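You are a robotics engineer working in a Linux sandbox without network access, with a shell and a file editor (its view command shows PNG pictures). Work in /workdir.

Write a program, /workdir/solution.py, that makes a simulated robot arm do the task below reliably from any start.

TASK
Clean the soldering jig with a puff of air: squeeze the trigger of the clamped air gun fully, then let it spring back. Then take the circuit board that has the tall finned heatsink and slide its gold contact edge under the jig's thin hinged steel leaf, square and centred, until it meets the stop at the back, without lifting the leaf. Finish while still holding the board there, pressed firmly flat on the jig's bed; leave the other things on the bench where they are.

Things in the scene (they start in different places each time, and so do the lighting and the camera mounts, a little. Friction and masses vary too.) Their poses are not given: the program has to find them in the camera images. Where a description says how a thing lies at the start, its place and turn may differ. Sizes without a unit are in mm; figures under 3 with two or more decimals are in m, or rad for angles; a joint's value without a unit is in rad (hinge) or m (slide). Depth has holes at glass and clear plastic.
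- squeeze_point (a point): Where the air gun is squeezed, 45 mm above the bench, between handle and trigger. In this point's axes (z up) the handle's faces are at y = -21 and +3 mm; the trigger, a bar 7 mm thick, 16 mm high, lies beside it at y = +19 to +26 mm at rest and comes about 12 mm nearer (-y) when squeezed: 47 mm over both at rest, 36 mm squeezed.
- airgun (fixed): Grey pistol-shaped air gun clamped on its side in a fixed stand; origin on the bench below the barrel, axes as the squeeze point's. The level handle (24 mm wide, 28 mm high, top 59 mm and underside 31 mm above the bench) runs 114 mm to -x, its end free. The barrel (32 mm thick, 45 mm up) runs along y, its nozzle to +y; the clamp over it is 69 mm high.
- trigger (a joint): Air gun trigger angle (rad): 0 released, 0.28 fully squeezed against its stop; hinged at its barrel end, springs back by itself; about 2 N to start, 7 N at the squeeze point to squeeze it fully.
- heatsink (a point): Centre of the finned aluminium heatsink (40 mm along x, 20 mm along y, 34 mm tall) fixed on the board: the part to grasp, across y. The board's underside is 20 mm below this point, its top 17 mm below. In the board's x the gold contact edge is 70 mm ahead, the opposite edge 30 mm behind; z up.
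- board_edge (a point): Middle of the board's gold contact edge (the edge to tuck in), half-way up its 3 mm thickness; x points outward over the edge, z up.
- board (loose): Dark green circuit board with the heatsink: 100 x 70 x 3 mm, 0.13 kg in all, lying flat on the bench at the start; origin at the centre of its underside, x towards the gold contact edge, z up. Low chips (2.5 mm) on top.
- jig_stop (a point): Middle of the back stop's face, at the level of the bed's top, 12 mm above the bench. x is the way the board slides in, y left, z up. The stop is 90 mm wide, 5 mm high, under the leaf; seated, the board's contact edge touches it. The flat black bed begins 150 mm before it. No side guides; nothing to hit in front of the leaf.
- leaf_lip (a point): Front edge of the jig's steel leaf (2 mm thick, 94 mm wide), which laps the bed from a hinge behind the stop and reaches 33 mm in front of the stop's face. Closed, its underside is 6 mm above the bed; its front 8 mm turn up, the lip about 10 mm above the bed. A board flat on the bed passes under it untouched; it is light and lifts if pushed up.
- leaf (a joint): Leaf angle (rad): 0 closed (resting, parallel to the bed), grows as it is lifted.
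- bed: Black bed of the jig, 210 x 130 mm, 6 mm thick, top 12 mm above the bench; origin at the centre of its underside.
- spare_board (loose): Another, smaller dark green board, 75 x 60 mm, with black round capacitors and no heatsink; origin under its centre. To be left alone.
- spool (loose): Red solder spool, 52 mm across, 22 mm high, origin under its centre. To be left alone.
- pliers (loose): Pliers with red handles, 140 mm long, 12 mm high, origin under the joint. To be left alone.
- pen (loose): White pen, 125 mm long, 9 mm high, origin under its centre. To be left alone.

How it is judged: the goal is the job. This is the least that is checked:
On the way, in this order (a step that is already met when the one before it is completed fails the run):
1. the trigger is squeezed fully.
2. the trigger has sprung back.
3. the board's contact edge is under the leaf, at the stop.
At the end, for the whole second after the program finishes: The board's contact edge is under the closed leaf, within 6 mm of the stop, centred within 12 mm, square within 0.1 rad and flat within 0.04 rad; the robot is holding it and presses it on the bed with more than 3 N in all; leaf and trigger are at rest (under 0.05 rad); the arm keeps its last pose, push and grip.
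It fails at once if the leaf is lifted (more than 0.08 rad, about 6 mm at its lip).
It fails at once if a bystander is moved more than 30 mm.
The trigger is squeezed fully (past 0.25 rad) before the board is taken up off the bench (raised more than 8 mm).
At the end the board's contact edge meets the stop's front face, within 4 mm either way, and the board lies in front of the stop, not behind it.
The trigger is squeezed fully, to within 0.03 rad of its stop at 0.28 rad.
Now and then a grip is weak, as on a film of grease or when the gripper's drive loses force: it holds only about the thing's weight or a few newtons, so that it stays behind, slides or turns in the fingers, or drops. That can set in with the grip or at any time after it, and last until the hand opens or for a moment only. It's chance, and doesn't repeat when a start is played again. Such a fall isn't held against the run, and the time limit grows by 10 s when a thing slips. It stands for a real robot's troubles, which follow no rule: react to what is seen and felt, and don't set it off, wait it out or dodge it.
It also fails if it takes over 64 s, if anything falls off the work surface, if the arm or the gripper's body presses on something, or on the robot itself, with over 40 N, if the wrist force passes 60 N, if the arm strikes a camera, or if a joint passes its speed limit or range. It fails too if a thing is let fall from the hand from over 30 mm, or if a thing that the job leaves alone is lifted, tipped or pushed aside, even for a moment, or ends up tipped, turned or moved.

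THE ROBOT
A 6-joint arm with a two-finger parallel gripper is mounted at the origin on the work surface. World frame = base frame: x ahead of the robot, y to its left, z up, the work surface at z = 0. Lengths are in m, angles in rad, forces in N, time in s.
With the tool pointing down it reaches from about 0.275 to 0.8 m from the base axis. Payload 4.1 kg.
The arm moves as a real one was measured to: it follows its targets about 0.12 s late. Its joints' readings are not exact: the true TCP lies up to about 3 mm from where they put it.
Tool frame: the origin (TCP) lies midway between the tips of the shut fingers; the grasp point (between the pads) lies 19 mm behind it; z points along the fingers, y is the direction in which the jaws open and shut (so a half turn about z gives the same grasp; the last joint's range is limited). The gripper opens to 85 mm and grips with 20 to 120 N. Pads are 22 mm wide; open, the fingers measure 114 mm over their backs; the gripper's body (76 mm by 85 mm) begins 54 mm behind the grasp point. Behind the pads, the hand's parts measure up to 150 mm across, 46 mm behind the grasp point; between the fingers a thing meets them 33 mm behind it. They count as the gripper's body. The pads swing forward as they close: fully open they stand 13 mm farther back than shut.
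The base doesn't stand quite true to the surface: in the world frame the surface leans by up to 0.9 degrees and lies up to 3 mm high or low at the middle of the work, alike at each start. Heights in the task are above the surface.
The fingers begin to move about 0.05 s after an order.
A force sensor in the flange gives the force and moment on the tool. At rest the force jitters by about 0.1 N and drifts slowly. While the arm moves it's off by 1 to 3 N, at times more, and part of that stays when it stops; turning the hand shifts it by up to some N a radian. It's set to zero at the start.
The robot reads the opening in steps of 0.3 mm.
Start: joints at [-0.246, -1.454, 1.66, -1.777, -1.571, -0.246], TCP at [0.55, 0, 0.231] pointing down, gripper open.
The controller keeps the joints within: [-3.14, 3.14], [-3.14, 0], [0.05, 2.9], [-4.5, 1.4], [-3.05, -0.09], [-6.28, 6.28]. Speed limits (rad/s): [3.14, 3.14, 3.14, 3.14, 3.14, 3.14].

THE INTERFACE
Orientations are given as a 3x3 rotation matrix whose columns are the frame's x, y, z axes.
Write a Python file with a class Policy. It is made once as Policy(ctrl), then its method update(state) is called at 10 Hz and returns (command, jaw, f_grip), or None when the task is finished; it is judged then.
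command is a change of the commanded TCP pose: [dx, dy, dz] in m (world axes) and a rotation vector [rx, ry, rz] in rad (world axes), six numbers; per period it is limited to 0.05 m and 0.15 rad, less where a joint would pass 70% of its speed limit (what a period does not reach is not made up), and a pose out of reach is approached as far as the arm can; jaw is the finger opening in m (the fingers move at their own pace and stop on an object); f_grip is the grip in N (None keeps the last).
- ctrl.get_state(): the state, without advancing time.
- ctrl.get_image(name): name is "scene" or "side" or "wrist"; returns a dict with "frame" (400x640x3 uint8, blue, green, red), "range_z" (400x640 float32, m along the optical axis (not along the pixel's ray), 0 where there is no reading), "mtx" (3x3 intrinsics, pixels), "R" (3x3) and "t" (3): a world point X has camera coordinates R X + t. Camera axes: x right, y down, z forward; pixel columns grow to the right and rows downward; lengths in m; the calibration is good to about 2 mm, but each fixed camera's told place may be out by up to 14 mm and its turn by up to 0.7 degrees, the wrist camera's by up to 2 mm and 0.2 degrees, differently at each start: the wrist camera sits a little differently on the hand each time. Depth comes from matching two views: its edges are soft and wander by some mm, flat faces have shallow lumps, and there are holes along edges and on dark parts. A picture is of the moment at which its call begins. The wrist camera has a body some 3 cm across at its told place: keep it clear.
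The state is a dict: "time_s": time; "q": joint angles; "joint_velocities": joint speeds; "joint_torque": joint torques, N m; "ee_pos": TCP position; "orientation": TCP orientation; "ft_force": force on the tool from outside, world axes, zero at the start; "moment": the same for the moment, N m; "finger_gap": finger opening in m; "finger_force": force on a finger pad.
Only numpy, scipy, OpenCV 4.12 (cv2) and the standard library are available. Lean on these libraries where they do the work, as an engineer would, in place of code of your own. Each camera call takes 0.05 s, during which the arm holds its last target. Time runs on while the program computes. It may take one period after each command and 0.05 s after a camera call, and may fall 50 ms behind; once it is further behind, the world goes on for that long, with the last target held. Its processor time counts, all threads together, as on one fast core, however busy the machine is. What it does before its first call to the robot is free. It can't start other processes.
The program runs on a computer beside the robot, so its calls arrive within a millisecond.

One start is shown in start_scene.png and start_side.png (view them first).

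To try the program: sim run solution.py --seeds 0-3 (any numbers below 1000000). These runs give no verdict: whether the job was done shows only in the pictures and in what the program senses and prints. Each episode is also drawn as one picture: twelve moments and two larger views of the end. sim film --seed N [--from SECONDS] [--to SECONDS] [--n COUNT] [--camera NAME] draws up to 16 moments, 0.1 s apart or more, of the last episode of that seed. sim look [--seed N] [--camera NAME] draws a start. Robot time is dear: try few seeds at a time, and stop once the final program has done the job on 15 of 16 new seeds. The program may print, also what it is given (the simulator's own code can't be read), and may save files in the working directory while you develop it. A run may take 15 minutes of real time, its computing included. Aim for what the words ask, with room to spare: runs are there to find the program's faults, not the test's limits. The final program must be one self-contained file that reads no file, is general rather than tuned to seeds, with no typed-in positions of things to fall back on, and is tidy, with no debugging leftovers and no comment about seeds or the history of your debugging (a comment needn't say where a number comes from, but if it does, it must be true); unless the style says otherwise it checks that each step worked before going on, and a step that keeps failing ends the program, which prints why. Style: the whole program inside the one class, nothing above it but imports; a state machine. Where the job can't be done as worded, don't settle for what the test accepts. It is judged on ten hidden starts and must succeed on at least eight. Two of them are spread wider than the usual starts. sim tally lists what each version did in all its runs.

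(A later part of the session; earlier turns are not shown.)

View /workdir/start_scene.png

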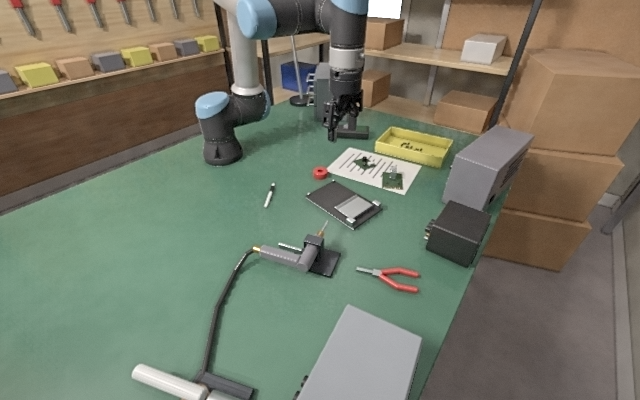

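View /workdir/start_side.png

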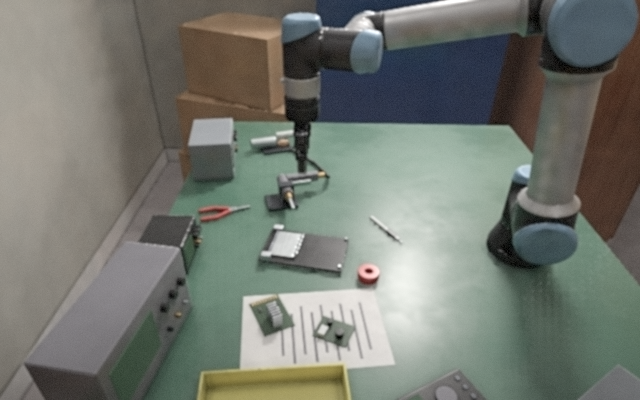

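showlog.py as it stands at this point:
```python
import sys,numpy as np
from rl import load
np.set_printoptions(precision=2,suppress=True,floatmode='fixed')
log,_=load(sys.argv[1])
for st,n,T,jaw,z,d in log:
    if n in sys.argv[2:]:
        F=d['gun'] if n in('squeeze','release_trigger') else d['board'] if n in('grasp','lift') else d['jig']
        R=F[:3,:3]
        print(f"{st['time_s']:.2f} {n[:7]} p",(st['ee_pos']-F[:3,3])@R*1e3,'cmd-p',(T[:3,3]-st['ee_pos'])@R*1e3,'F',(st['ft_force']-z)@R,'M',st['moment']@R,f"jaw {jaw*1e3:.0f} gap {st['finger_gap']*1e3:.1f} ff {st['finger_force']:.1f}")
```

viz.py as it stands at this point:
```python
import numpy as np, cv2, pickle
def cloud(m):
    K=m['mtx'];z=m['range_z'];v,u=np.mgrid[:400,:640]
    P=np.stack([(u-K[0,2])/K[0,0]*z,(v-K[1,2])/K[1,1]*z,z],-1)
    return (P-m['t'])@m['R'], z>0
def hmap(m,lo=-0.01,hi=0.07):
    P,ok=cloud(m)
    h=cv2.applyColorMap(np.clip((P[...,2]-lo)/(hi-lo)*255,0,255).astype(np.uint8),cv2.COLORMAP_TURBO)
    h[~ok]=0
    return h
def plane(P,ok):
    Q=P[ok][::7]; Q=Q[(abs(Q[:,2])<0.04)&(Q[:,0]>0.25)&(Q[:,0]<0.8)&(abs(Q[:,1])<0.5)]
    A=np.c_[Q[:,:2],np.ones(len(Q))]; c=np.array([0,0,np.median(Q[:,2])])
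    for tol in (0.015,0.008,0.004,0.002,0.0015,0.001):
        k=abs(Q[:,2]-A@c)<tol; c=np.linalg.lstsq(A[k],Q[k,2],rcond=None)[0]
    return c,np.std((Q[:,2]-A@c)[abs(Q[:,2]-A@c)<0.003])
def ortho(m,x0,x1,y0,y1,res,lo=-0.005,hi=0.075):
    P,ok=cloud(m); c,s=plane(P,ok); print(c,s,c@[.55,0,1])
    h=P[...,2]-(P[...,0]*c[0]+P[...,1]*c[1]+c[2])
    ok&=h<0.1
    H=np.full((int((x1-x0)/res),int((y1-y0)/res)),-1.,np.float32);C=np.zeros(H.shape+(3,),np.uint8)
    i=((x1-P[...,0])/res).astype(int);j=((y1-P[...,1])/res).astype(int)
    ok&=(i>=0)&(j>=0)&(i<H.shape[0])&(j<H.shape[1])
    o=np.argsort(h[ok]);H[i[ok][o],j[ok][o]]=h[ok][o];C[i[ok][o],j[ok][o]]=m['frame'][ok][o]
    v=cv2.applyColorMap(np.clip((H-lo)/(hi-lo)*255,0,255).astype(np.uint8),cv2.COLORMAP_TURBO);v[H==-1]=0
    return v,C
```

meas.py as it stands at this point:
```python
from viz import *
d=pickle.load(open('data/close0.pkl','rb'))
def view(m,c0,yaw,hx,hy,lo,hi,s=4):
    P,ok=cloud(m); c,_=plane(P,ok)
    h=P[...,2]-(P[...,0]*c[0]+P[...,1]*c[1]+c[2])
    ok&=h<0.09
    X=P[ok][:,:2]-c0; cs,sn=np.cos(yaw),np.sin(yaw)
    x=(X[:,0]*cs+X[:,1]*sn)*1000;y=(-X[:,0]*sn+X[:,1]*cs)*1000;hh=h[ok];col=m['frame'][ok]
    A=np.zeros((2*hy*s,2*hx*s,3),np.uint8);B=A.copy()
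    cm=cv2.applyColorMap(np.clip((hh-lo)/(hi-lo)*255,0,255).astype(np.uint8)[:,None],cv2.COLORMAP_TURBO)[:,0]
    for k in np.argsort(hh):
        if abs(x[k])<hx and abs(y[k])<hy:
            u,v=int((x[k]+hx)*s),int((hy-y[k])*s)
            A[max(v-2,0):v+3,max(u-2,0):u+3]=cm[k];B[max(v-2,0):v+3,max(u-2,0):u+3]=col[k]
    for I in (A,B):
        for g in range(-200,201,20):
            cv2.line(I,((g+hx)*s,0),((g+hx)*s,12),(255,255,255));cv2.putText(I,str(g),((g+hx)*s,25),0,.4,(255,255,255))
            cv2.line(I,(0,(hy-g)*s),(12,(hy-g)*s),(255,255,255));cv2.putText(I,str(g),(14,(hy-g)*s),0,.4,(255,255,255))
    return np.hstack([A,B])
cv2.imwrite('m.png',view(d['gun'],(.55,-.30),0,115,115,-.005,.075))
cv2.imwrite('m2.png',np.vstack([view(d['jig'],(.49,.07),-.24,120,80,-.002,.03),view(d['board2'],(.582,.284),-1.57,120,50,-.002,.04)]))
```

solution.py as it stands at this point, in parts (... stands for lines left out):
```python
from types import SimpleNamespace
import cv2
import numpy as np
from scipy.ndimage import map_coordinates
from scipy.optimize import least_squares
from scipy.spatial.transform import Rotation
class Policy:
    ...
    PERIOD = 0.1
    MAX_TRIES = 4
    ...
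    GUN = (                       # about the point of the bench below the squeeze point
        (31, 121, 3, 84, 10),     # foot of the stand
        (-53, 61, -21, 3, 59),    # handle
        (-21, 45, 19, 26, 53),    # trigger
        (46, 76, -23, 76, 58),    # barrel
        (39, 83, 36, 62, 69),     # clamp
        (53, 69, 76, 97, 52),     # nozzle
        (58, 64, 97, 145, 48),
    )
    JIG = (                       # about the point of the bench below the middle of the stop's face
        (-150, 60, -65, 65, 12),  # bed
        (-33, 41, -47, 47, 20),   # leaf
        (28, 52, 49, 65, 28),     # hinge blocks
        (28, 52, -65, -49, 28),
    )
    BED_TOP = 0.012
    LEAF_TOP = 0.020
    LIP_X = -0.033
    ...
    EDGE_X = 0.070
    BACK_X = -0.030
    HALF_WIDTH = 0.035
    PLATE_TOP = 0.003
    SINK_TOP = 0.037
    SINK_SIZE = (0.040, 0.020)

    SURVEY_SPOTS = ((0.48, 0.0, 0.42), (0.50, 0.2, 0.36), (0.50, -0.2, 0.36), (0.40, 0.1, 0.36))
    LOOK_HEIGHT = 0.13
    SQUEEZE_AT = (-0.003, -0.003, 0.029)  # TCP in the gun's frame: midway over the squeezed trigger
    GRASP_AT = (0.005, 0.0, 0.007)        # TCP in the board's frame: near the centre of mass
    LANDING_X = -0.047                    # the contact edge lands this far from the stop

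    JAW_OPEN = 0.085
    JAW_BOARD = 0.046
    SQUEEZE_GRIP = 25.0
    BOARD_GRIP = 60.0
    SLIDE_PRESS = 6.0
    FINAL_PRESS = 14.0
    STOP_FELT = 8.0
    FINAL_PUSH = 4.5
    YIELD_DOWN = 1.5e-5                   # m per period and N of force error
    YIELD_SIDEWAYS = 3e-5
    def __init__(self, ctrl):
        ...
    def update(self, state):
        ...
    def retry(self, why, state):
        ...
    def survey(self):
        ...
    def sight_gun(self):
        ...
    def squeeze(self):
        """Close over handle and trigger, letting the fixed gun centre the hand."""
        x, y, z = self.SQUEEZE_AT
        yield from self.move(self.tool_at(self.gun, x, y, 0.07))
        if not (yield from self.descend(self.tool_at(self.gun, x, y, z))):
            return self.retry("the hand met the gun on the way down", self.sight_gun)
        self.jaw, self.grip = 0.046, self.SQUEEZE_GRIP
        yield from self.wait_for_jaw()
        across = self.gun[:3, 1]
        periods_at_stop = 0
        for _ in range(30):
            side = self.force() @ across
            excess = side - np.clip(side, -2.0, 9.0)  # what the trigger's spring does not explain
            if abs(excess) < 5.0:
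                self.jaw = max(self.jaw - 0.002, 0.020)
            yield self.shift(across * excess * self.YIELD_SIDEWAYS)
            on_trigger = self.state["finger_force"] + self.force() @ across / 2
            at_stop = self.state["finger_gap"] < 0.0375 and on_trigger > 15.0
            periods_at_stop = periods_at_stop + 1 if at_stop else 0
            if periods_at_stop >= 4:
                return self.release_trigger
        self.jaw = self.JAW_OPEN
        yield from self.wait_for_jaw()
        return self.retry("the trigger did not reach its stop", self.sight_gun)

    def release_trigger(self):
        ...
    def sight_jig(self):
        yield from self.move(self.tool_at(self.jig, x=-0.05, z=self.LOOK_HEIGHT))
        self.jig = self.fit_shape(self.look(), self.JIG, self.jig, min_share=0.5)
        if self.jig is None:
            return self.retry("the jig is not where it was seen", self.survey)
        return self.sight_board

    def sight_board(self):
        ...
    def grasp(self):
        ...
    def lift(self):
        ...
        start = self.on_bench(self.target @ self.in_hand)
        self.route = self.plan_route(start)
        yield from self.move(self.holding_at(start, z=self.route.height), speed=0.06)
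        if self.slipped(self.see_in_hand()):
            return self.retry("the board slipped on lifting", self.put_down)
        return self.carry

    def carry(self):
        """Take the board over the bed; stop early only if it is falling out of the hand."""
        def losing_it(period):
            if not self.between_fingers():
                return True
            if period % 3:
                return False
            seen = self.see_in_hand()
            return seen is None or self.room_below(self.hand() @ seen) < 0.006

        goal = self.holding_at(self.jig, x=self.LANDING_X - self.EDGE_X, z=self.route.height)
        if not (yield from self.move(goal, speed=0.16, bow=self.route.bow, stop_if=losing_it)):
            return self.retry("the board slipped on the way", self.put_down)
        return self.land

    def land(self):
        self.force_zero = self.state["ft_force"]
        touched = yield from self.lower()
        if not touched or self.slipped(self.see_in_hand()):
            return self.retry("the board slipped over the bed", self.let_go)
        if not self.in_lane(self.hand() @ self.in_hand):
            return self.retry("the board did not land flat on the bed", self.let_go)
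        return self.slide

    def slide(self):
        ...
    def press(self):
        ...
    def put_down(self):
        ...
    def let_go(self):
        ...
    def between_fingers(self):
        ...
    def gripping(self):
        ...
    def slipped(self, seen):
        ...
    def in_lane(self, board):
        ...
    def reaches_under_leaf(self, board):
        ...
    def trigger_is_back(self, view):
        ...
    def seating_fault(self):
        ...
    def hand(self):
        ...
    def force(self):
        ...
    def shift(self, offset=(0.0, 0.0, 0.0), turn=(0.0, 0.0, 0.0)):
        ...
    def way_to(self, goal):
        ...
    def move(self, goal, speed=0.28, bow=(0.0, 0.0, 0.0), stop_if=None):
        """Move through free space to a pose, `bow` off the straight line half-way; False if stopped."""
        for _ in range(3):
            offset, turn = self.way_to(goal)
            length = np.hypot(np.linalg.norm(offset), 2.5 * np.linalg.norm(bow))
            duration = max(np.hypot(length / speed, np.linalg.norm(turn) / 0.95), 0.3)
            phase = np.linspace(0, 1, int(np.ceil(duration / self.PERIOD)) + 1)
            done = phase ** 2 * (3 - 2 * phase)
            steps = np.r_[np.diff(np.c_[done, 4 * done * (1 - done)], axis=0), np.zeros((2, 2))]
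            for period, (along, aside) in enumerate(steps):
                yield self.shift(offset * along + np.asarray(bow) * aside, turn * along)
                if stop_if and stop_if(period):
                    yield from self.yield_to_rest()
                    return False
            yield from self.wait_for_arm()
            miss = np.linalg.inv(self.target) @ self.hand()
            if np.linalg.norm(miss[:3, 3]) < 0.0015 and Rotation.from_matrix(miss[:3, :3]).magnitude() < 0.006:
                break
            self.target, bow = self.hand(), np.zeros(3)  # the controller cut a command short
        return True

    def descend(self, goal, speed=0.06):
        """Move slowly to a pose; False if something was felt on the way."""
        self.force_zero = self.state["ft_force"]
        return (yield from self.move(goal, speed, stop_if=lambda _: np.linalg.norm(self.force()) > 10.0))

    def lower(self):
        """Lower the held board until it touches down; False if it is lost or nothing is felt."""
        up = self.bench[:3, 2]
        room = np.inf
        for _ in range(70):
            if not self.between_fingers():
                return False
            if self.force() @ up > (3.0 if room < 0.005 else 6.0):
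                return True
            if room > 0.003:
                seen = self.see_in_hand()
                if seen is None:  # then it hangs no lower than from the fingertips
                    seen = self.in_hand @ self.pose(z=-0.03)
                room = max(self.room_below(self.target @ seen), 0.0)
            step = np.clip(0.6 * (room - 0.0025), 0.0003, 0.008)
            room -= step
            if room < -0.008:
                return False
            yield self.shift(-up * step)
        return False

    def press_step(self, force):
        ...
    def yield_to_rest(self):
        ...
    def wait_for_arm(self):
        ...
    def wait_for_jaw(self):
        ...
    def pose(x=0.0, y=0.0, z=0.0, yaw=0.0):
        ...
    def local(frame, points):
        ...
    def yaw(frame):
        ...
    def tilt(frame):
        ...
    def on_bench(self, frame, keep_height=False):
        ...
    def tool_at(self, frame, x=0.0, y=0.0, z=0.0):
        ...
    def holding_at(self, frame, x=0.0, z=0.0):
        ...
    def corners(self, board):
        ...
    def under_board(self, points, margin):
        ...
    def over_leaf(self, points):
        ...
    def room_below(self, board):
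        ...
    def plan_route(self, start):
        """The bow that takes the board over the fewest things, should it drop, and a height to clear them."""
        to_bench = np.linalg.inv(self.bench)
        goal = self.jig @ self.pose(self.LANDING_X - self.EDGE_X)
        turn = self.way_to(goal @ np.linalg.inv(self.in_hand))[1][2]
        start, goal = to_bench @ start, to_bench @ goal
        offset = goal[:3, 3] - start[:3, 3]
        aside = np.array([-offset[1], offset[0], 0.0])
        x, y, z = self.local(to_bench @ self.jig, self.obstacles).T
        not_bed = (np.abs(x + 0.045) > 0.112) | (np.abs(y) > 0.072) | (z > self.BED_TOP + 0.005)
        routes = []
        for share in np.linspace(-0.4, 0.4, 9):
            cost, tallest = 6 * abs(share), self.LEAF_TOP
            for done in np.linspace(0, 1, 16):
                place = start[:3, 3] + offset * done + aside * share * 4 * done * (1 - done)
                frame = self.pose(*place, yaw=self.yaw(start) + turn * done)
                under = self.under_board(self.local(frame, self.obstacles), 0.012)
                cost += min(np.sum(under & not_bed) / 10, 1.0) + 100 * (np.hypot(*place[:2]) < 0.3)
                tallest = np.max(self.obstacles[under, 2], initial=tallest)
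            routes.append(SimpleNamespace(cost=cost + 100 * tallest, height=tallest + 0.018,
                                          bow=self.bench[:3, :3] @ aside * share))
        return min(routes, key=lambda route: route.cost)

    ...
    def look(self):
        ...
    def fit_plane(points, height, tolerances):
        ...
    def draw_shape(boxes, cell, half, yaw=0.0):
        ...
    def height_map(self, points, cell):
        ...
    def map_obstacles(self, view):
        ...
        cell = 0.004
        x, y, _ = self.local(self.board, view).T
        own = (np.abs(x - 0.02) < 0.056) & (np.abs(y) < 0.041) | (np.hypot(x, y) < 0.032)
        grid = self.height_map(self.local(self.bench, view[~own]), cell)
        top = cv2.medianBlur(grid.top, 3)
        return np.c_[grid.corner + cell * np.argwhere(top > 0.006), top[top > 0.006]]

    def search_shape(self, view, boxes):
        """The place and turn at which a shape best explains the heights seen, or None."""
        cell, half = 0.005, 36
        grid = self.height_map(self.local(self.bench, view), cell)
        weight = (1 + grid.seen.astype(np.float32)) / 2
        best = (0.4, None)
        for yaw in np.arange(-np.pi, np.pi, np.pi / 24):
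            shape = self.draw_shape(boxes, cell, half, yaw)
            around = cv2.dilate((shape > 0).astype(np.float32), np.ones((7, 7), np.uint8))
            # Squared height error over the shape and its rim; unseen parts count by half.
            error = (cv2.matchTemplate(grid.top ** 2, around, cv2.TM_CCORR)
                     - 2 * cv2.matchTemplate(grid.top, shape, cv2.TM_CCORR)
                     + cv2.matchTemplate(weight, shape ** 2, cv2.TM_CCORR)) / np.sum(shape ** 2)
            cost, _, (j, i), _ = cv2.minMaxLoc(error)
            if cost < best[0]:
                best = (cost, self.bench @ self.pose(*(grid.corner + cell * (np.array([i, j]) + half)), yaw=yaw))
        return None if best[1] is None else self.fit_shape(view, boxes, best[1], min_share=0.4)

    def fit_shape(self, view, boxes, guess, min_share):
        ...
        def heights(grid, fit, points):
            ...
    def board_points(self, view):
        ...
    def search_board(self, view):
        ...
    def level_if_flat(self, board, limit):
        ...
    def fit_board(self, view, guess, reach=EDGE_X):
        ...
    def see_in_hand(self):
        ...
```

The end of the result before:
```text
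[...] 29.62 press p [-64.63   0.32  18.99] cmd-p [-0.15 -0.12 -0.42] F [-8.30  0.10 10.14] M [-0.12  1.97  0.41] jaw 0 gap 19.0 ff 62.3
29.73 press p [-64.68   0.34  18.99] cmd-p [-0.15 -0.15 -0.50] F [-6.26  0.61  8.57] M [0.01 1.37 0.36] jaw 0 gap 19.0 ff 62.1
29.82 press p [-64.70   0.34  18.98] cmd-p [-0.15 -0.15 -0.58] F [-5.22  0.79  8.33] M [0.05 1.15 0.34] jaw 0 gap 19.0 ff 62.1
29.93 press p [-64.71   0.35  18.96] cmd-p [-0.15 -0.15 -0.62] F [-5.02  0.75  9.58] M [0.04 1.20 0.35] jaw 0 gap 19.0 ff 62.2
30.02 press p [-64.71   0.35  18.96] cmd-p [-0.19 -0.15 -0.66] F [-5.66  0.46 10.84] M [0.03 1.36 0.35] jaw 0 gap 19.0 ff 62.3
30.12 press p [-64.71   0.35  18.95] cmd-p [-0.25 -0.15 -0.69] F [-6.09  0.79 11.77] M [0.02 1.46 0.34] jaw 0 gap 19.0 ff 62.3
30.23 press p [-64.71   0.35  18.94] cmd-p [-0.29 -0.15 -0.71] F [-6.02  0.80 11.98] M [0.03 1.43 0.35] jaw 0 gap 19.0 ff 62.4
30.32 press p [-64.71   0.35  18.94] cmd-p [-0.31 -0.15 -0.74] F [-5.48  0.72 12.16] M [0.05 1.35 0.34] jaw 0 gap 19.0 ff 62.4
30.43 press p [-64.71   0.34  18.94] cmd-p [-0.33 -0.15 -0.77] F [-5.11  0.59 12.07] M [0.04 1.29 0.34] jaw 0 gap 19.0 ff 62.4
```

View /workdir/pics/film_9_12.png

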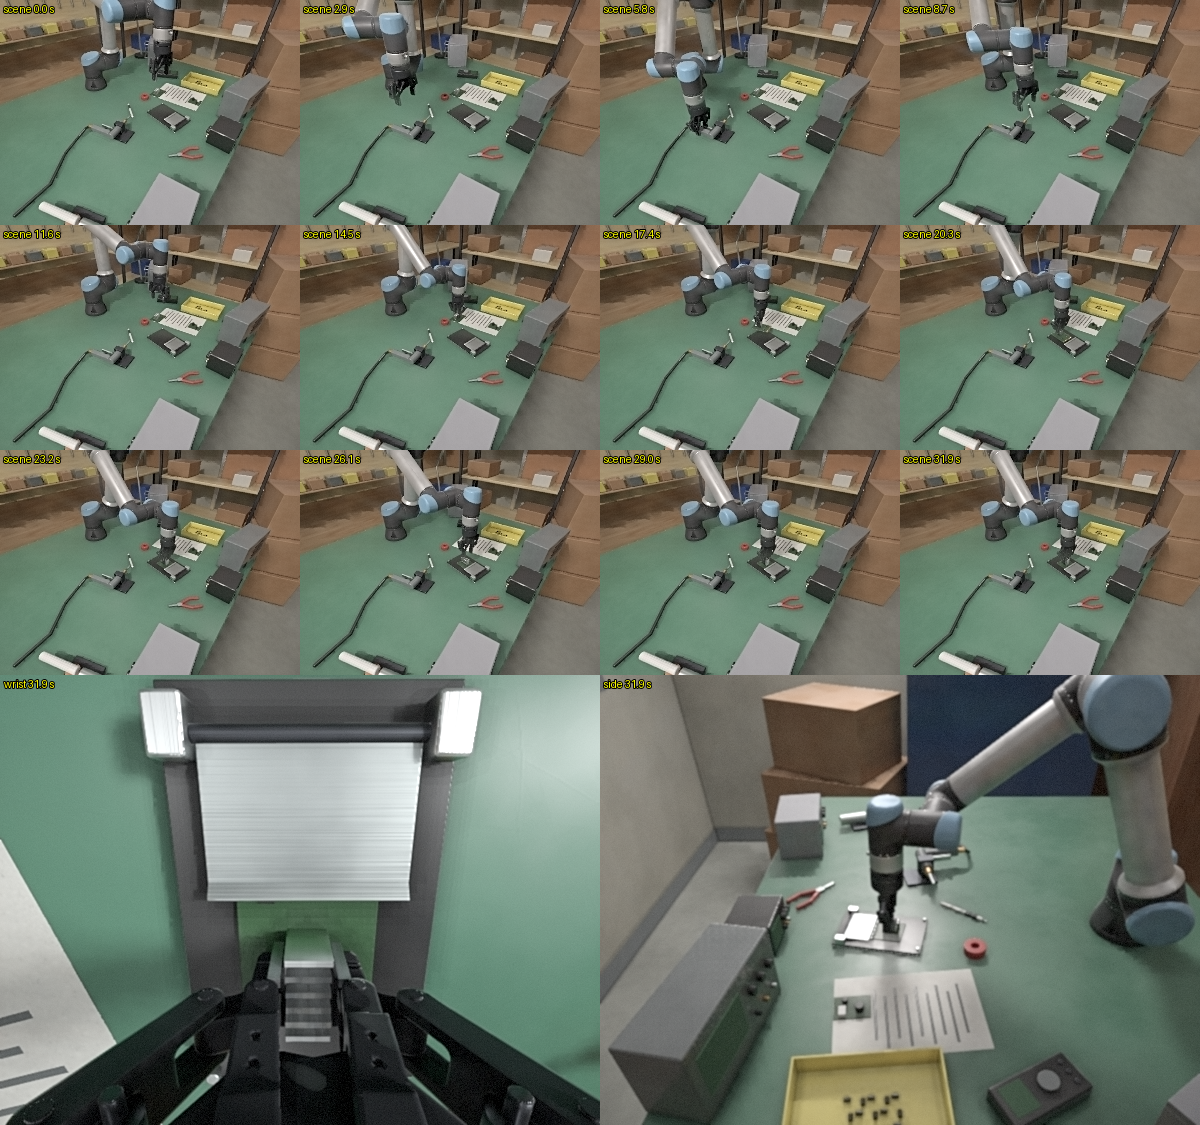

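```bash
cd /workdir; cat > inj.py <<'E'
    DROPS=[0.125,0.062,0.012]; opened=0
    def hook(s,out):
        if s.running.__name__=='carry' and s.DROPS and not s.opened and s.between_fingers():
            y=abs(s.local(s.jig,s.state['ee_pos'])[1])
            if y<s.DROPS[0]:
                s.DROPS=s.DROPS[1:]; s.opened=3; print('inject',round(s.state['time_s'],1),round(y,3))
        if s.opened:
            s.opened-=1
            if s.opened: return (out[0],0.0235,out[2])
        return out
    def grasp(s):
        p=np.linalg.inv(s.jig)@s.board; print('  grasp at',np.round(p[:3,3]*1e3,1),np.round(Rotation.from_matrix(p[:3,:3]).as_euler('xyz'),3))
        return _Base.grasp(s)
E
cat solution.py devtail.py inj.py > devi.py; sim run devi.py --seeds 1,21
```

```text
seed 1: stopped at 33.93 s: the program stopped with an error, or used up its computing time (33.93 s, 0.42 s of it while the program computed)
  peaks (forces smoothed over 0.04 s; joint_speed as a share of its limit): {'wrist_N': 12.55, 'joint_speed': 0.42}
  printed:
    Traceback (most recent call last):
      File "/workdir/devi.py", line 719, in update
        out = super().update(st)
      File "/workdir/devi.py", line 93, in update
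        return next(self.running), self.jaw, self.grip
               ~~~~^^^^^^^^^^^^^^
      File "/workdir/devi.py", line 262, in slide
        if edge > 0.005 or (period % 4 == 3 and self.slipped(self.see_in_hand())):
                                                             ~~~~~~~~~~~~~~~~^^
      File "/workdir/devi.py", line 699, in see_in_hand
        board = self.fit_board(self.board_points(self.look()), self.hand() @ self.in_hand)
                                                 ~~~~~~~~~^^
      File "/workdir/devi.py", line 524, in look
        image = self.ctrl.get_image("wrist")
      File "/workdir/devi.py", line 708, in get_image
        m = s.c.get_image(n); _pk.dump(("img", s.o.state, s.o.running.__name__, m, s.o.poses()), s.o.f); return m
                              ~~~~~~~~^^^^^^^^^^^^^^^^^^^^^^^^^^^^^^^^^^^^^^^^^^^^^^^^^^^^^^^^^^^^^^^^^
    OSError: [Errno 27] File too large
    /workdir/data/run_15276622846_15446.pkl
      grasp at [-109.1  351.9   -1.4] [-0.001  0.    -0.8  ]
    inject 17.1 0.102
    17.4 s: the board slipped on the way; trying again.
      grasp at [-139.6   74.6    8.6] [-0.256 -0.013 -0.05 ]
    inject 23.1 0.049
    inject 23.5 0.002
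    23.7 s: the board slipped on the way; trying again.
      grasp at [-121.8   13.3   11.6] [ 0.    -0.     0.013]
seed 21: ran (33.89 s, 0.34 s of it while the program computed)
  peaks (forces smoothed over 0.04 s; joint_speed as a share of its limit): {'wrist_N': 40.14, 'joint_speed': 0.48}
  printed:
    /workdir/data/run_15276552100_15447.pkl
      grasp at [2.63e+01 2.22e+02 2.00e-01] [-3.000e-03  1.000e-03 -1.516e+00]
    inject 16.9 0.118
    17.5 s: the board slipped on the way; trying again.
      grasp at [-116.9   79.7    8.3] [-0.202 -0.063 -0.286]
    inject 23.3 0.058
    inject 23.6 0.009
    23.9 s: the board slipped on the way; trying again.
      grasp at [-123.7    2.6   11.6] [ 0.    -0.001 -0.054]
    Done: the board is at the stop, pressed with 12 N.
    survey@0.0 sight_gun@1.1 squeeze@3.5 release_trigger@6.5 sight_jig@7.9 sight_board@9.9 grasp@12.0 lift@14.2 carry@15.1 put_down@17.5 let_go@17.8 sight_board@19.1 grasp@19.7 lift@21.9 carry@22.9 put_down@23.9 let_go@24.3 sight_board@25.5 grasp@26.1 slide@28.5 press@31.6 None@32.5
seed 1 drawn, picture: /workdir/pics/film_11_1.png
seed 21 drawn, picture: /workdir/pics/film_11_21.png
2 run
```

```bash
cd /workdir; python3 showlog.py data/run_15276552100_15447.pkl carry put_down let_go grasp lift | cut -c1-170 | awk '$1>16.5 && $1<25'; sim film --seed 21 --from 16.8 --to 18.3 --n 16 --camera wrist
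```

```text
16.59 carry p [-72.08 156.44  45.66] cmd-p [-19.06 -25.75  -0.03] F [ 1.03  0.54 -1.81] M [ 0.04 -0.01 -0.01] jaw 0 gap 19.0 ff 63.0
16.69 carry p [-81.42 144.73  45.64] cmd-p [-16.76 -27.76  -0.06] F [ 1.08  1.00 -1.33] M [ 0.05  0.01 -0.03] jaw 0 gap 19.0 ff 63.0
16.84 carry p [-91.25 129.84  45.64] cmd-p [-12.60 -27.10  -0.11] F [ 0.39  2.18 -1.60] M [ 0.12 -0.04 -0.03] jaw 0 gap 19.0 ff 63.0
16.94 carry p [-97.25 117.96  45.55] cmd-p [-10.93 -29.74  -0.09] F [ 0.79  0.66 -1.20] M [ 0.05  0.02 -0.04] jaw 0 gap 19.0 ff 63.0
17.04 carry p [-102.81  104.17   45.53] cmd-p [ -8.45 -30.45  -0.13] F [1.75 1.77 1.22] M [ 0.01  0.02 -0.03] jaw 0 gap 23.1 ff 0.0
17.19 carry p [-108.01   87.44   45.55] cmd-p [ -5.21 -27.89  -0.21] F [2.31 2.51 0.59] M [ 0.08 -0.01 -0.02] jaw 0 gap 23.4 ff 0.0
17.29 carry p [-110.30   75.32   45.79] cmd-p [ -3.91 -29.26  -0.51] F [ 0.66  9.33 14.68] M [ 1.86 -0.19  0.02] jaw 0 gap 17.7 ff 8.0
17.39 carry p [-109.81   62.87   48.30] cmd-p [0.00 0.00 0.00] F [ 2.25 10.04 36.45] M [ 2.63 -0.61 -0.01] jaw 0 gap 2.8 ff 18.1
17.49 put_dow p [-110.66   54.23   48.55] cmd-p [ 0.85  8.63 -0.25] F [ 0.86  5.08 28.41] M [ 1.20 -0.02 -0.05] jaw 0 gap 0.3 ff 14.4
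17.59 put_dow p [-109.54   59.53   49.04] cmd-p [-0.27  3.33 -0.74] F [-0.60 -0.16 14.98] M [-0.49  0.23 -0.01] jaw 0 gap 0.0 ff 7.4
17.69 put_dow p [-109.15   62.29   49.16] cmd-p [-0.67  0.57 -0.86] F [-0.46  0.63 13.97] M [-0.33  0.28 -0.02] jaw 0 gap 0.0 ff 7.0
17.79 let_go p [-109.06   62.85   49.19] cmd-p [-0.75  0.02 -0.89] F [0.00 0.00 0.00] M [-0.29  0.27 -0.01] jaw 46 gap 0.0 ff 7.1
17.89 let_go p [-109.04   62.91   49.14] cmd-p [-0.77 -0.05 -0.84] F [ 2.12  0.86 -7.19] M [-0.23 -0.30  0.00] jaw 46 gap 5.9 ff 3.3
17.99 let_go p [-109.68   62.93   48.55] cmd-p [-0.13 -0.07 -0.25] F [  1.36   1.00 -13.95] M [0.03 0.04 0.00] jaw 46 gap 20.8 ff 0.0
18.09 let_go p [-109.81   62.86   48.33] cmd-p [-0.00  0.00 -0.02] F [  1.17   1.02 -13.61] M [ 0.00  0.00 -0.00] jaw 46 gap 35.7 ff 0.0
18.19 let_go p [-109.81   62.86   48.31] cmd-p [ 0.00  0.00 -0.00] F [  1.40   1.09 -13.47] M [ 0.01  0.01 -0.01] jaw 46 gap 46.0 ff 0.0
18.29 let_go p [-109.81   62.86   48.31] cmd-p [0.00 0.00 6.24] F [  1.29   1.22 -13.78] M [ 0.01  0.01 -0.01] jaw 46 gap 46.0 ff 0.0
18.39 let_go p [-109.94   62.82   49.31] cmd-p [ 0.15  0.05 20.12] F [  0.89   1.11 -14.42] M [ 0.01  0.02 -0.00] jaw 46 gap 46.0 ff 0.0
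18.49 let_go p [-110.00   62.77   55.44] cmd-p [ 0.22  0.11 31.75] F [  0.78   1.27 -13.93] M [-0.01 -0.00 -0.01] jaw 46 gap 46.0 ff 0.0
18.59 let_go p [-109.83   62.84   68.46] cmd-p [ 0.06  0.04 33.60] F [  0.34   1.47 -14.60] M [ 0.00 -0.03 -0.00] jaw 46 gap 46.0 ff 0.0
18.69 let_go p [-109.59   62.91   84.71] cmd-p [-0.18 -0.03 23.59] F [  0.17   1.50 -13.27] M [ 0.00  0.00 -0.03] jaw 46 gap 46.0 ff 0.0
18.79 let_go p [-109.43   62.96   98.76] cmd-p [-0.33 -0.08  9.54] F [  1.47   0.47 -14.31] M [ 0.01 -0.03  0.01] jaw 46 gap 46.0 ff 0.0
18.89 let_go p [-109.47   62.96  106.16] cmd-p [-0.29 -0.08  2.15] F [  1.23   0.87 -13.68] M [-0.00 -0.01  0.01] jaw 46 gap 46.0 ff 0.0
18.99 let_go p [-109.65   62.91  107.98] cmd-p [-0.12 -0.03  0.32] F [  1.19   1.33 -13.90] M [-0.00 -0.02  0.00] jaw 46 gap 46.0 ff 0.0
19.69 grasp p [ 15.14 -38.28 115.53] cmd-p [ -1.62   5.96 -10.22] F [  0.05   4.03 -13.57] M [-0.00 -0.01 -0.01] jaw 46 gap 85.1 ff 0.0
19.84 grasp p [ 15.09 -37.26 113.83] cmd-p [ -5.04  18.11 -31.05] F [  1.27   3.50 -12.57] M [-0.08 -0.03 -0.01] jaw 46 gap 79.4 ff 0.0
19.94 grasp p [ 13.91 -31.54 104.05] cmd-p [ -7.33  25.55 -43.81] F [  1.53   2.65 -12.01] M [-0.07 -0.03  0.01] jaw 46 gap 65.8 ff 0.0
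20.04 grasp p [ 10.93 -20.41  84.86] cmd-p [ -5.93  20.41 -34.86] F [  1.41   3.85 -12.55] M [0.13 0.04 0.00] jaw 46 gap 51.1 ff 0.0
20.14 grasp p [ 7.36 -8.82 64.84] cmd-p [ -2.36   8.82 -14.84] F [  0.27   4.23 -14.35] M [0.40 0.14 0.02] jaw 46 gap 46.0 ff 0.0
20.24 grasp p [ 5.19 -2.12 53.33] cmd-p [-0.19  2.12 -3.33] F [ -0.12   4.07 -14.21] M [0.49 0.16 0.01] jaw 46 gap 46.0 ff 0.0
20.34 grasp p [ 4.83 -0.32 50.48] cmd-p [ 0.17  0.32 -0.48] F [  0.06   3.65 -13.61] M [0.37 0.10 0.01] jaw 46 gap 46.0 ff 0.0
20.44 grasp p [ 4.92 -0.03 50.04] cmd-p [ 0.08  0.03 -0.04] F [  0.18   3.30 -13.20] M [0.36 0.10 0.02] jaw 46 gap 46.0 ff 0.0
20.54 grasp p [ 4.98 -0.00 49.99] cmd-p [ 0.02  0.00 -1.84] F [0.00 0.00 0.00] M [0.34 0.09 0.00] jaw 46 gap 46.0 ff 0.0
20.64 grasp p [ 5.06 -0.00 49.70] cmd-p [-0.06  0.00 -6.42] F [-0.02  0.02  0.08] M [0.34 0.09 0.01] jaw 46 gap 46.0 ff 0.0
20.74 grasp p [ 5.09  0.04 47.80] cmd-p [ -0.09  -0.04 -11.41] F [ 0.42 -0.10  0.33] M [0.35 0.10 0.01] jaw 46 gap 46.0 ff 0.0
20.84 grasp p [ 5.07  0.05 43.37] cmd-p [ -0.07  -0.05 -14.87] F [-0.12  0.45  0.82] M [ 0.35  0.11 -0.01] jaw 46 gap 46.0 ff 0.0
20.94 grasp p [ 5.06  0.06 36.88] cmd-p [ -0.06  -0.06 -16.28] F [0.78 0.42 0.46] M [0.34 0.12 0.01] jaw 46 gap 46.0 ff 0.0
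21.04 grasp p [ 5.06  0.04 29.37] cmd-p [ -0.06  -0.04 -15.65] F [-0.36  1.02  0.31] M [ 0.34  0.11 -0.01] jaw 46 gap 46.0 ff 0.0
21.14 grasp p [ 5.02  0.02 21.69] cmd-p [ -0.02  -0.02 -12.84] F [0.39 1.13 0.72] M [0.34 0.12 0.00] jaw 46 gap 46.0 ff 0.0
21.24 grasp p [ 4.98 -0.01 14.90] cmd-p [ 0.02  0.01 -7.90] F [0.44 0.40 0.64] M [0.34 0.11 0.00] jaw 46 gap 46.0 ff 0.0
21.34 grasp p [ 4.97 -0.03 10.04] cmd-p [ 0.03  0.03 -3.04] F [-0.68 -0.07 -0.25] M [0.35 0.10 0.00] jaw 46 gap 46.0 ff 0.0
21.44 grasp p [ 4.93 -0.05  7.65] cmd-p [ 0.07  0.05 -0.65] F [-0.76  0.40  0.01] M [0.35 0.10 0.00] jaw 46 gap 46.0 ff 0.0
21.54 grasp p [ 4.97 -0.03  7.09] cmd-p [ 0.03  0.03 -0.09] F [0.00 0.00 0.00] M [0.34 0.12 0.03] jaw 0 gap 46.0 ff 0.0
21.64 grasp p [ 5.00 -0.01  7.01] cmd-p [ 0.00  0.01 -0.01] F [0.06 0.00 0.22] M [0.35 0.10 0.01] jaw 0 gap 40.1 ff 0.0
21.74 grasp p [ 4.99 -0.00  7.00] cmd-p [0.01 0.00 0.00] F [-0.05 -0.12  0.40] M [ 0.35  0.08 -0.00] jaw 0 gap 25.2 ff 0.0
21.84 grasp p [5.09 0.06 7.14] cmd-p [-0.09 -0.06 -0.14] F [ 0.28 -0.04  2.24] M [0.31 0.15 0.01] jaw 0 gap 19.0 ff 60.5
21.94 lift p [5.08 0.05 7.13] cmd-p [ 0.09 -0.60  2.00] F [-0.21 -0.22  2.20] M [0.31 0.16 0.01] jaw 0 gap 19.0 ff 60.5
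22.09 lift p [ 4.97 -0.04  7.38] cmd-p [ 0.63 -1.87  7.08] F [ 0.49 -0.05 -1.42] M [0.45 0.15 0.01] jaw 0 gap 19.0 ff 60.0
22.19 lift p [ 4.93 -0.62  9.33] cmd-p [ 1.23 -3.07 12.04] F [-0.41 -0.10 -1.66] M [0.43 0.12 0.01] jaw 0 gap 19.0 ff 60.0
22.29 lift p [ 5.33 -1.82 14.05] cmd-p [ 1.39 -3.64 14.25] F [ 0.33  1.73 -2.26] M [ 0.32  0.09 -0.01] jaw 0 gap 19.0 ff 60.0
22.39 lift p [ 5.90 -3.50 20.43] cmd-p [ 1.25 -3.32 13.20] F [-0.16  0.93 -1.68] M [ 0.22  0.05 -0.02] jaw 0 gap 19.0 ff 60.0
22.49 lift p [ 6.52 -5.25 27.00] cmd-p [ 0.80 -2.12  8.75] F [ 1.21 -0.13 -1.81] M [ 0.11  0.02 -0.01] jaw 0 gap 19.0 ff 60.0
22.59 lift p [ 7.06 -6.62 32.21] cmd-p [ 0.26 -0.75  3.54] F [ 0.36  1.07 -0.94] M [-0.01 -0.02 -0.02] jaw 0 gap 19.0 ff 60.0
22.69 lift p [ 7.35 -7.29 34.88] cmd-p [-0.03 -0.07  0.87] F [ 0.65  0.33 -1.40] M [-0.04 -0.02 -0.03] jaw 0 gap 19.0 ff 60.0
22.79 lift p [ 7.32 -7.44 35.53] cmd-p [-0.00  0.07  0.22] F [ 0.09  0.78 -1.03] M [-0.00 -0.00 -0.02] jaw 0 gap 19.0 ff 60.0
22.89 carry p [-112.18   78.16   45.04] cmd-p [-2.13 -5.68  0.10] F [ 0.39  0.57 -1.49] M [-0.01  0.01 -0.01] jaw 0 gap 19.0 ff 60.0
23.04 carry p [-112.61   77.15   45.03] cmd-p [ -5.68 -19.03   0.09] F [ 0.48  0.91 -1.53] M [ 0.08 -0.04 -0.02] jaw 0 gap 19.0 ff 60.0
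23.19 carry p [-114.81   70.49   45.07] cmd-p [ -5.41 -31.04   0.02] F [ 1.09  1.80 -0.72] M [ 0.18 -0.04 -0.01] jaw 0 gap 19.0 ff 60.0
23.29 carry p [-117.61   58.32   45.05] cmd-p [ -0.87 -37.55   0.02] F [-0.35  1.25 -0.68] M [ 0.09  0.02 -0.02] jaw 0 gap 19.0 ff 60.0
23.39 carry p [-119.14   41.25   45.06] cmd-p [  4.47 -34.88  -0.02] F [-0.47  1.07  0.23] M [ 0.01  0.03 -0.01] jaw 0 gap 23.1 ff 0.0
23.54 carry p [-117.81   20.57   45.10] cmd-p [  5.28 -19.96  -0.06] F [-0.61  1.76  1.79] M [ 0.04  0.04 -0.02] jaw 0 gap 23.4 ff 0.0
23.64 carry p [-114.99    9.33   45.19] cmd-p [ 2.47 -8.72 -0.15] F [-1.32  3.49 11.37] M [ 0.60  0.18 -0.00] jaw 0 gap 18.0 ff 41.4
23.74 carry p [-113.09    2.73   45.16] cmd-p [0.00 0.00 0.00] F [ 0.14 -0.04  0.07] M [-0.10 -0.01 -0.01] jaw 0 gap 22.6 ff 0.0
23.89 put_dow p [-112.68    1.19   45.06] cmd-p [-0.41  1.55  0.10] F [-0.09  0.82 -0.06] M [-0.04 -0.01 -0.01] jaw 0 gap 23.4 ff 0.0
23.99 put_dow p [-112.88    2.22   45.19] cmd-p [-0.20  0.51 -0.04] F [-2.20 -0.39 11.76] M [-0.37  0.56  0.00] jaw 0 gap 18.0 ff 41.4
24.09 put_dow p [-112.78    2.59   45.41] cmd-p [-0.30  0.15 -0.56] F [0.00 0.00 0.00] M [-0.25 -0.08 -0.00] jaw 0 gap 17.2 ff 58.5
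24.24 put_dow p [-112.79    2.65   45.38] cmd-p [-0.30  0.08 -0.83] F [-1.20 -0.08  2.31] M [-0.33  0.23  0.00] jaw 0 gap 17.2 ff 58.8
24.34 let_go p [-112.70    2.70   45.32] cmd-p [-0.38  0.04 -0.76] F [-2.44  0.40  7.00] M [-0.25  0.61 -0.01] jaw 46 gap 17.2 ff 59.3
24.44 let_go p [-112.86    2.74   44.94] cmd-p [-0.23 -0.00 -0.38] F [-0.12  1.05 -3.91] M [-0.01  0.00 -0.01] jaw 46 gap 23.1 ff 0.0
24.54 let_go p [-113.09    2.73   44.59] cmd-p [-0.00  0.00 -0.04] F [-0.17  1.03 -3.44] M [-0.01 -0.01 -0.00] jaw 46 gap 37.8 ff 0.0
24.64 let_go p [-113.08    2.73   44.56] cmd-p [-0.00  0.00 -0.01] F [-0.03  0.84 -3.45] M [-0.01 -0.01  0.00] jaw 46 gap 46.0 ff 0.0
24.74 let_go p [-113.09    2.73   44.56] cmd-p [0.00 0.00 6.24] F [-0.29  0.86 -3.45] M [-0.01  0.00  0.01] jaw 46 gap 46.0 ff 0.0
24.84 let_go p [-113.22    2.71   45.57] cmd-p [ 0.14  0.03 20.10] F [ 0.34  1.22 -4.17] M [-0.03 -0.01 -0.01] jaw 46 gap 46.0 ff 0.0
24.94 let_go p [-113.29    2.67   51.70] cmd-p [ 0.21  0.07 31.73] F [-0.46  0.89 -3.87] M [-0.01 -0.02 -0.00] jaw 46 gap 46.0 ff 0.0
picture: /workdir/pics/part_2_21.png
```

```bash
cd /workdir; python3 - <<'E'
s=open('solution.py').read()
def rep(a,b):
    global s
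    assert s.count(a)==1,a
    s=s.replace(a,b)
a=s.index("    def carry(self):"); b=s.index("    def land(self):")
s=s[:a]+'''    def carry(self):
        """Take the board over the bed; stop early only if it drops or strikes something."""
        self.force_zero = self.state["ft_force"]
        goal = self.holding_at(self.jig, x=self.LANDING_X - self.EDGE_X, z=self.route.height)
        if not (yield from self.move(goal, speed=0.12, bow=self.route.bow,
                                     stop_if=lambda: not self.between_fingers() or self.force()[2] > 8.0)):
            return self.retry("the board slipped on the way", self.put_down)
        return self.land

'''+s[b:]
rep("for period, (along, aside) in enumerate(steps):","for along, aside in steps:")
rep("stop_if(period)","stop_if()")
rep("stop_if=lambda _:","stop_if=lambda:")
rep("height=tallest + 0.018,\n","height=max(tallest + 0.02, self.CARRY_HEIGHT),\n")
rep("""            routes.append(SimpleNamespace(cost=cost + 100 * tallest, height=max(tallest + 0.02, self.CARRY_HEIGHT),
                                          bow=self.bench[:3, :3] @ aside * share))
""","""            routes.append(SimpleNamespace(cost=cost + 100 * tallest, bow=self.bench[:3, :3] @ aside * share,
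                                          height=max(tallest + 0.02, self.CARRY_HEIGHT)))
""")
rep("    LANDING_X = -0.047 ","    CARRY_HEIGHT = 0.055                  # the fingers pass over a board that has dropped on the jig\n    LANDING_X = -0.047 ")
rep("JAW_BOARD = 0.046","JAW_BOARD = 0.040")
rep("SQUEEZE_GRIP = 25.0","SQUEEZE_GRIP = 30.0")
rep("on_trigger > 15.0","on_trigger > 14.0")
rep("for _ in range(70):\n            if not self.between","for _ in range(100):\n            if not self.between")
rep("else 6.0):","else 8.0):")
rep("""            if room < -0.008:
                return False
""","")
rep("max(self.room_below(self.target @ seen), 0.0)","self.room_below(self.target @ seen)")
rep("""            return self.retry("the jig is not where it was seen", self.survey)
""","""            return self.retry("the jig is not where it was seen", self.survey)
        self.obstacles = np.r_[self.obstacles, self.jig_tops()]
""")
rep("    def search_shape(self",'''    def jig_tops(self):
        """The jig's known shape as obstacles, for the parts of it that the survey did not see."""
        cell, half = 0.004, 40
        top = self.draw_shape(self.JIG, cell, half)
        points = np.c_[cell * (np.argwhere(top > 0) - half), top[top > 0]]
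        return self.local(np.linalg.inv(self.jig) @ self.bench, points)

    def search_shape(self''')
open('solution.py','w').write(s)
t=open('devtail.py').read()
t=t.replace('m = s.c.get_image(n); _pk.dump(("img", s.o.state, s.o.running.__name__, m, s.o.poses()), s.o.f); return m',
'm = s.c.get_image(n)\n        if s.o.running.__name__ not in ("slide","land","put_down") and s.o.f.tell()<4e7: _pk.dump(("img", s.o.state, s.o.running.__name__, m, s.o.poses()), s.o.f)\n        return m')
open('devtail.py','w').write(t)
E
python3 -c "
from viz import *
d=pickle.load(open('data/close0.pkl','rb'))
P,ok=cloud(d['board']);Q=P[ok&(P[...,0]>0.7)]
for z in (.02,.06,.1,.13):
  for y in (.25,.3,.35,.4):
    k=(abs(Q[:,2]-z)<.015)&(abs(Q[:,1]-y)<.025)
    if k.sum()>5: print(z,y,np.percentile(Q[k,0],1).round(3))
"
rm data/run_*; sed -i 's/DROPS=\[0.125,0.062,0.012\]/DROPS=[0.125,0.05]/; s/s.opened=3/s.opened=3; s.quiet=s.state["time_s"]+2/; s/and not s.opened and/and s.state["time_s"]>getattr(s,"quiet",0) and/' inj.py; cat solution.py devtail.py inj.py > devi.py; sim run devi.py --seeds 21,32
```

```text
0.02 0.25 0.786
0.02 0.3 0.794
0.02 0.35 0.802
0.02 0.4 0.705
0.06 0.25 0.781
0.06 0.3 0.786
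0.06 0.35 0.792
0.06 0.4 0.723
0.1 0.25 0.782
0.1 0.3 0.784
0.1 0.35 0.789
0.13 0.35 0.714
seed 21: ran (56.76 s, 0.66 s of it while the program computed)
  peaks (forces smoothed over 0.04 s; joint_speed as a share of its limit): {'wrist_N': 17.72, 'joint_speed': 0.48}
  printed:
    /workdir/data/run_15392990633_20749.pkl
      grasp at [2.64e+01 2.22e+02 2.00e-01] [-3.000e-03  1.000e-03 -1.517e+00]
    inject 17.4 0.121
    17.9 s: the board slipped on the way; trying again.
      grasp at [-108.9   97.5    6.4] [-0.14  -0.068 -0.447]
    inject 24.2 0.036
    24.7 s: the board slipped on the way; trying again.
      grasp at [-122.3   25.9   11.6] [ 0.    -0.001 -0.157]
    29.9 s: the board slipped on lifting; trying again.
      grasp at [-122.7   24.9   11.6] [-0.    -0.    -0.143]
    34.9 s: the board slipped on lifting; trying again.
      grasp at [-122.7   23.9   11.6] [ 0.    -0.    -0.133]
    43.3 s: the board slipped on lifting; trying again.
      grasp at [-123.    23.4   11.6] [-0.    -0.    -0.087]
    Done: the board is at the stop, pressed with 13 N.
    survey@0.0 sight_gun@1.1 squeeze@3.7 release_trigger@6.9 sight_jig@8.2 sight_board@10.1 grasp@12.3 lift@14.4 carry@15.7 put_down@17.9 let_go@18.2 sight_board@19.5 grasp@20.0 lift@22.3 carry@23.4 put_down@24.7 let_go@24.8 sight_board@26.1 grasp@26.6 lift@28.8 let_go@29.9 sight_board@31.2 grasp@31.7 lift@33.9 put_down@34.9 let_go@38.2 sight_board@39.4 grasp@40.1 lift@42.3 let_go@43.3 sight_board@44.7 grasp@45.2 lift@47.2 carry@48.3 land@48.9 slide@51.7 press@54.5 None@55.4
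seed 32: ran (38.42 s, 0.32 s of it while the program computed)
  peaks (forces smoothed over 0.04 s; joint_speed as a share of its limit): {'wrist_N': 19.46, 'joint_speed': 0.37}
  printed:
    /workdir/data/run_15393029467_20750.pkl
      grasp at [ 47.3 165.1  -0.4] [3.000e-03 1.000e-03 2.096e+00]
    inject 16.8 0.118
    17.3 s: the board slipped on the way; trying again.
      grasp at [-54.3 105.8   5.7] [-0.174  0.01   1.078]
    inject 24.2 0.045
    24.7 s: the board slipped on the way; trying again.
      grasp at [-130.4   30.6   11.6] [-0.    -0.001 -0.004]
    Done: the board is at the stop, pressed with 13 N.
    survey@0.0 sight_gun@1.1 squeeze@3.1 release_trigger@6.3 sight_jig@7.7 sight_board@9.3 grasp@11.9 lift@14.1 carry@15.3 put_down@17.3 let_go@17.6 sight_board@18.8 grasp@19.3 lift@21.6 carry@22.9 put_down@24.7 let_go@25.0 sight_board@26.2 grasp@26.7 lift@28.9 carry@29.9 land@30.6 slide@33.2 press@36.2 None@37.1
seed 21 drawn, picture: /workdir/pics/film_13_21.png
seed 32 drawn, picture: /workdir/pics/film_13_32.png
2 run
```

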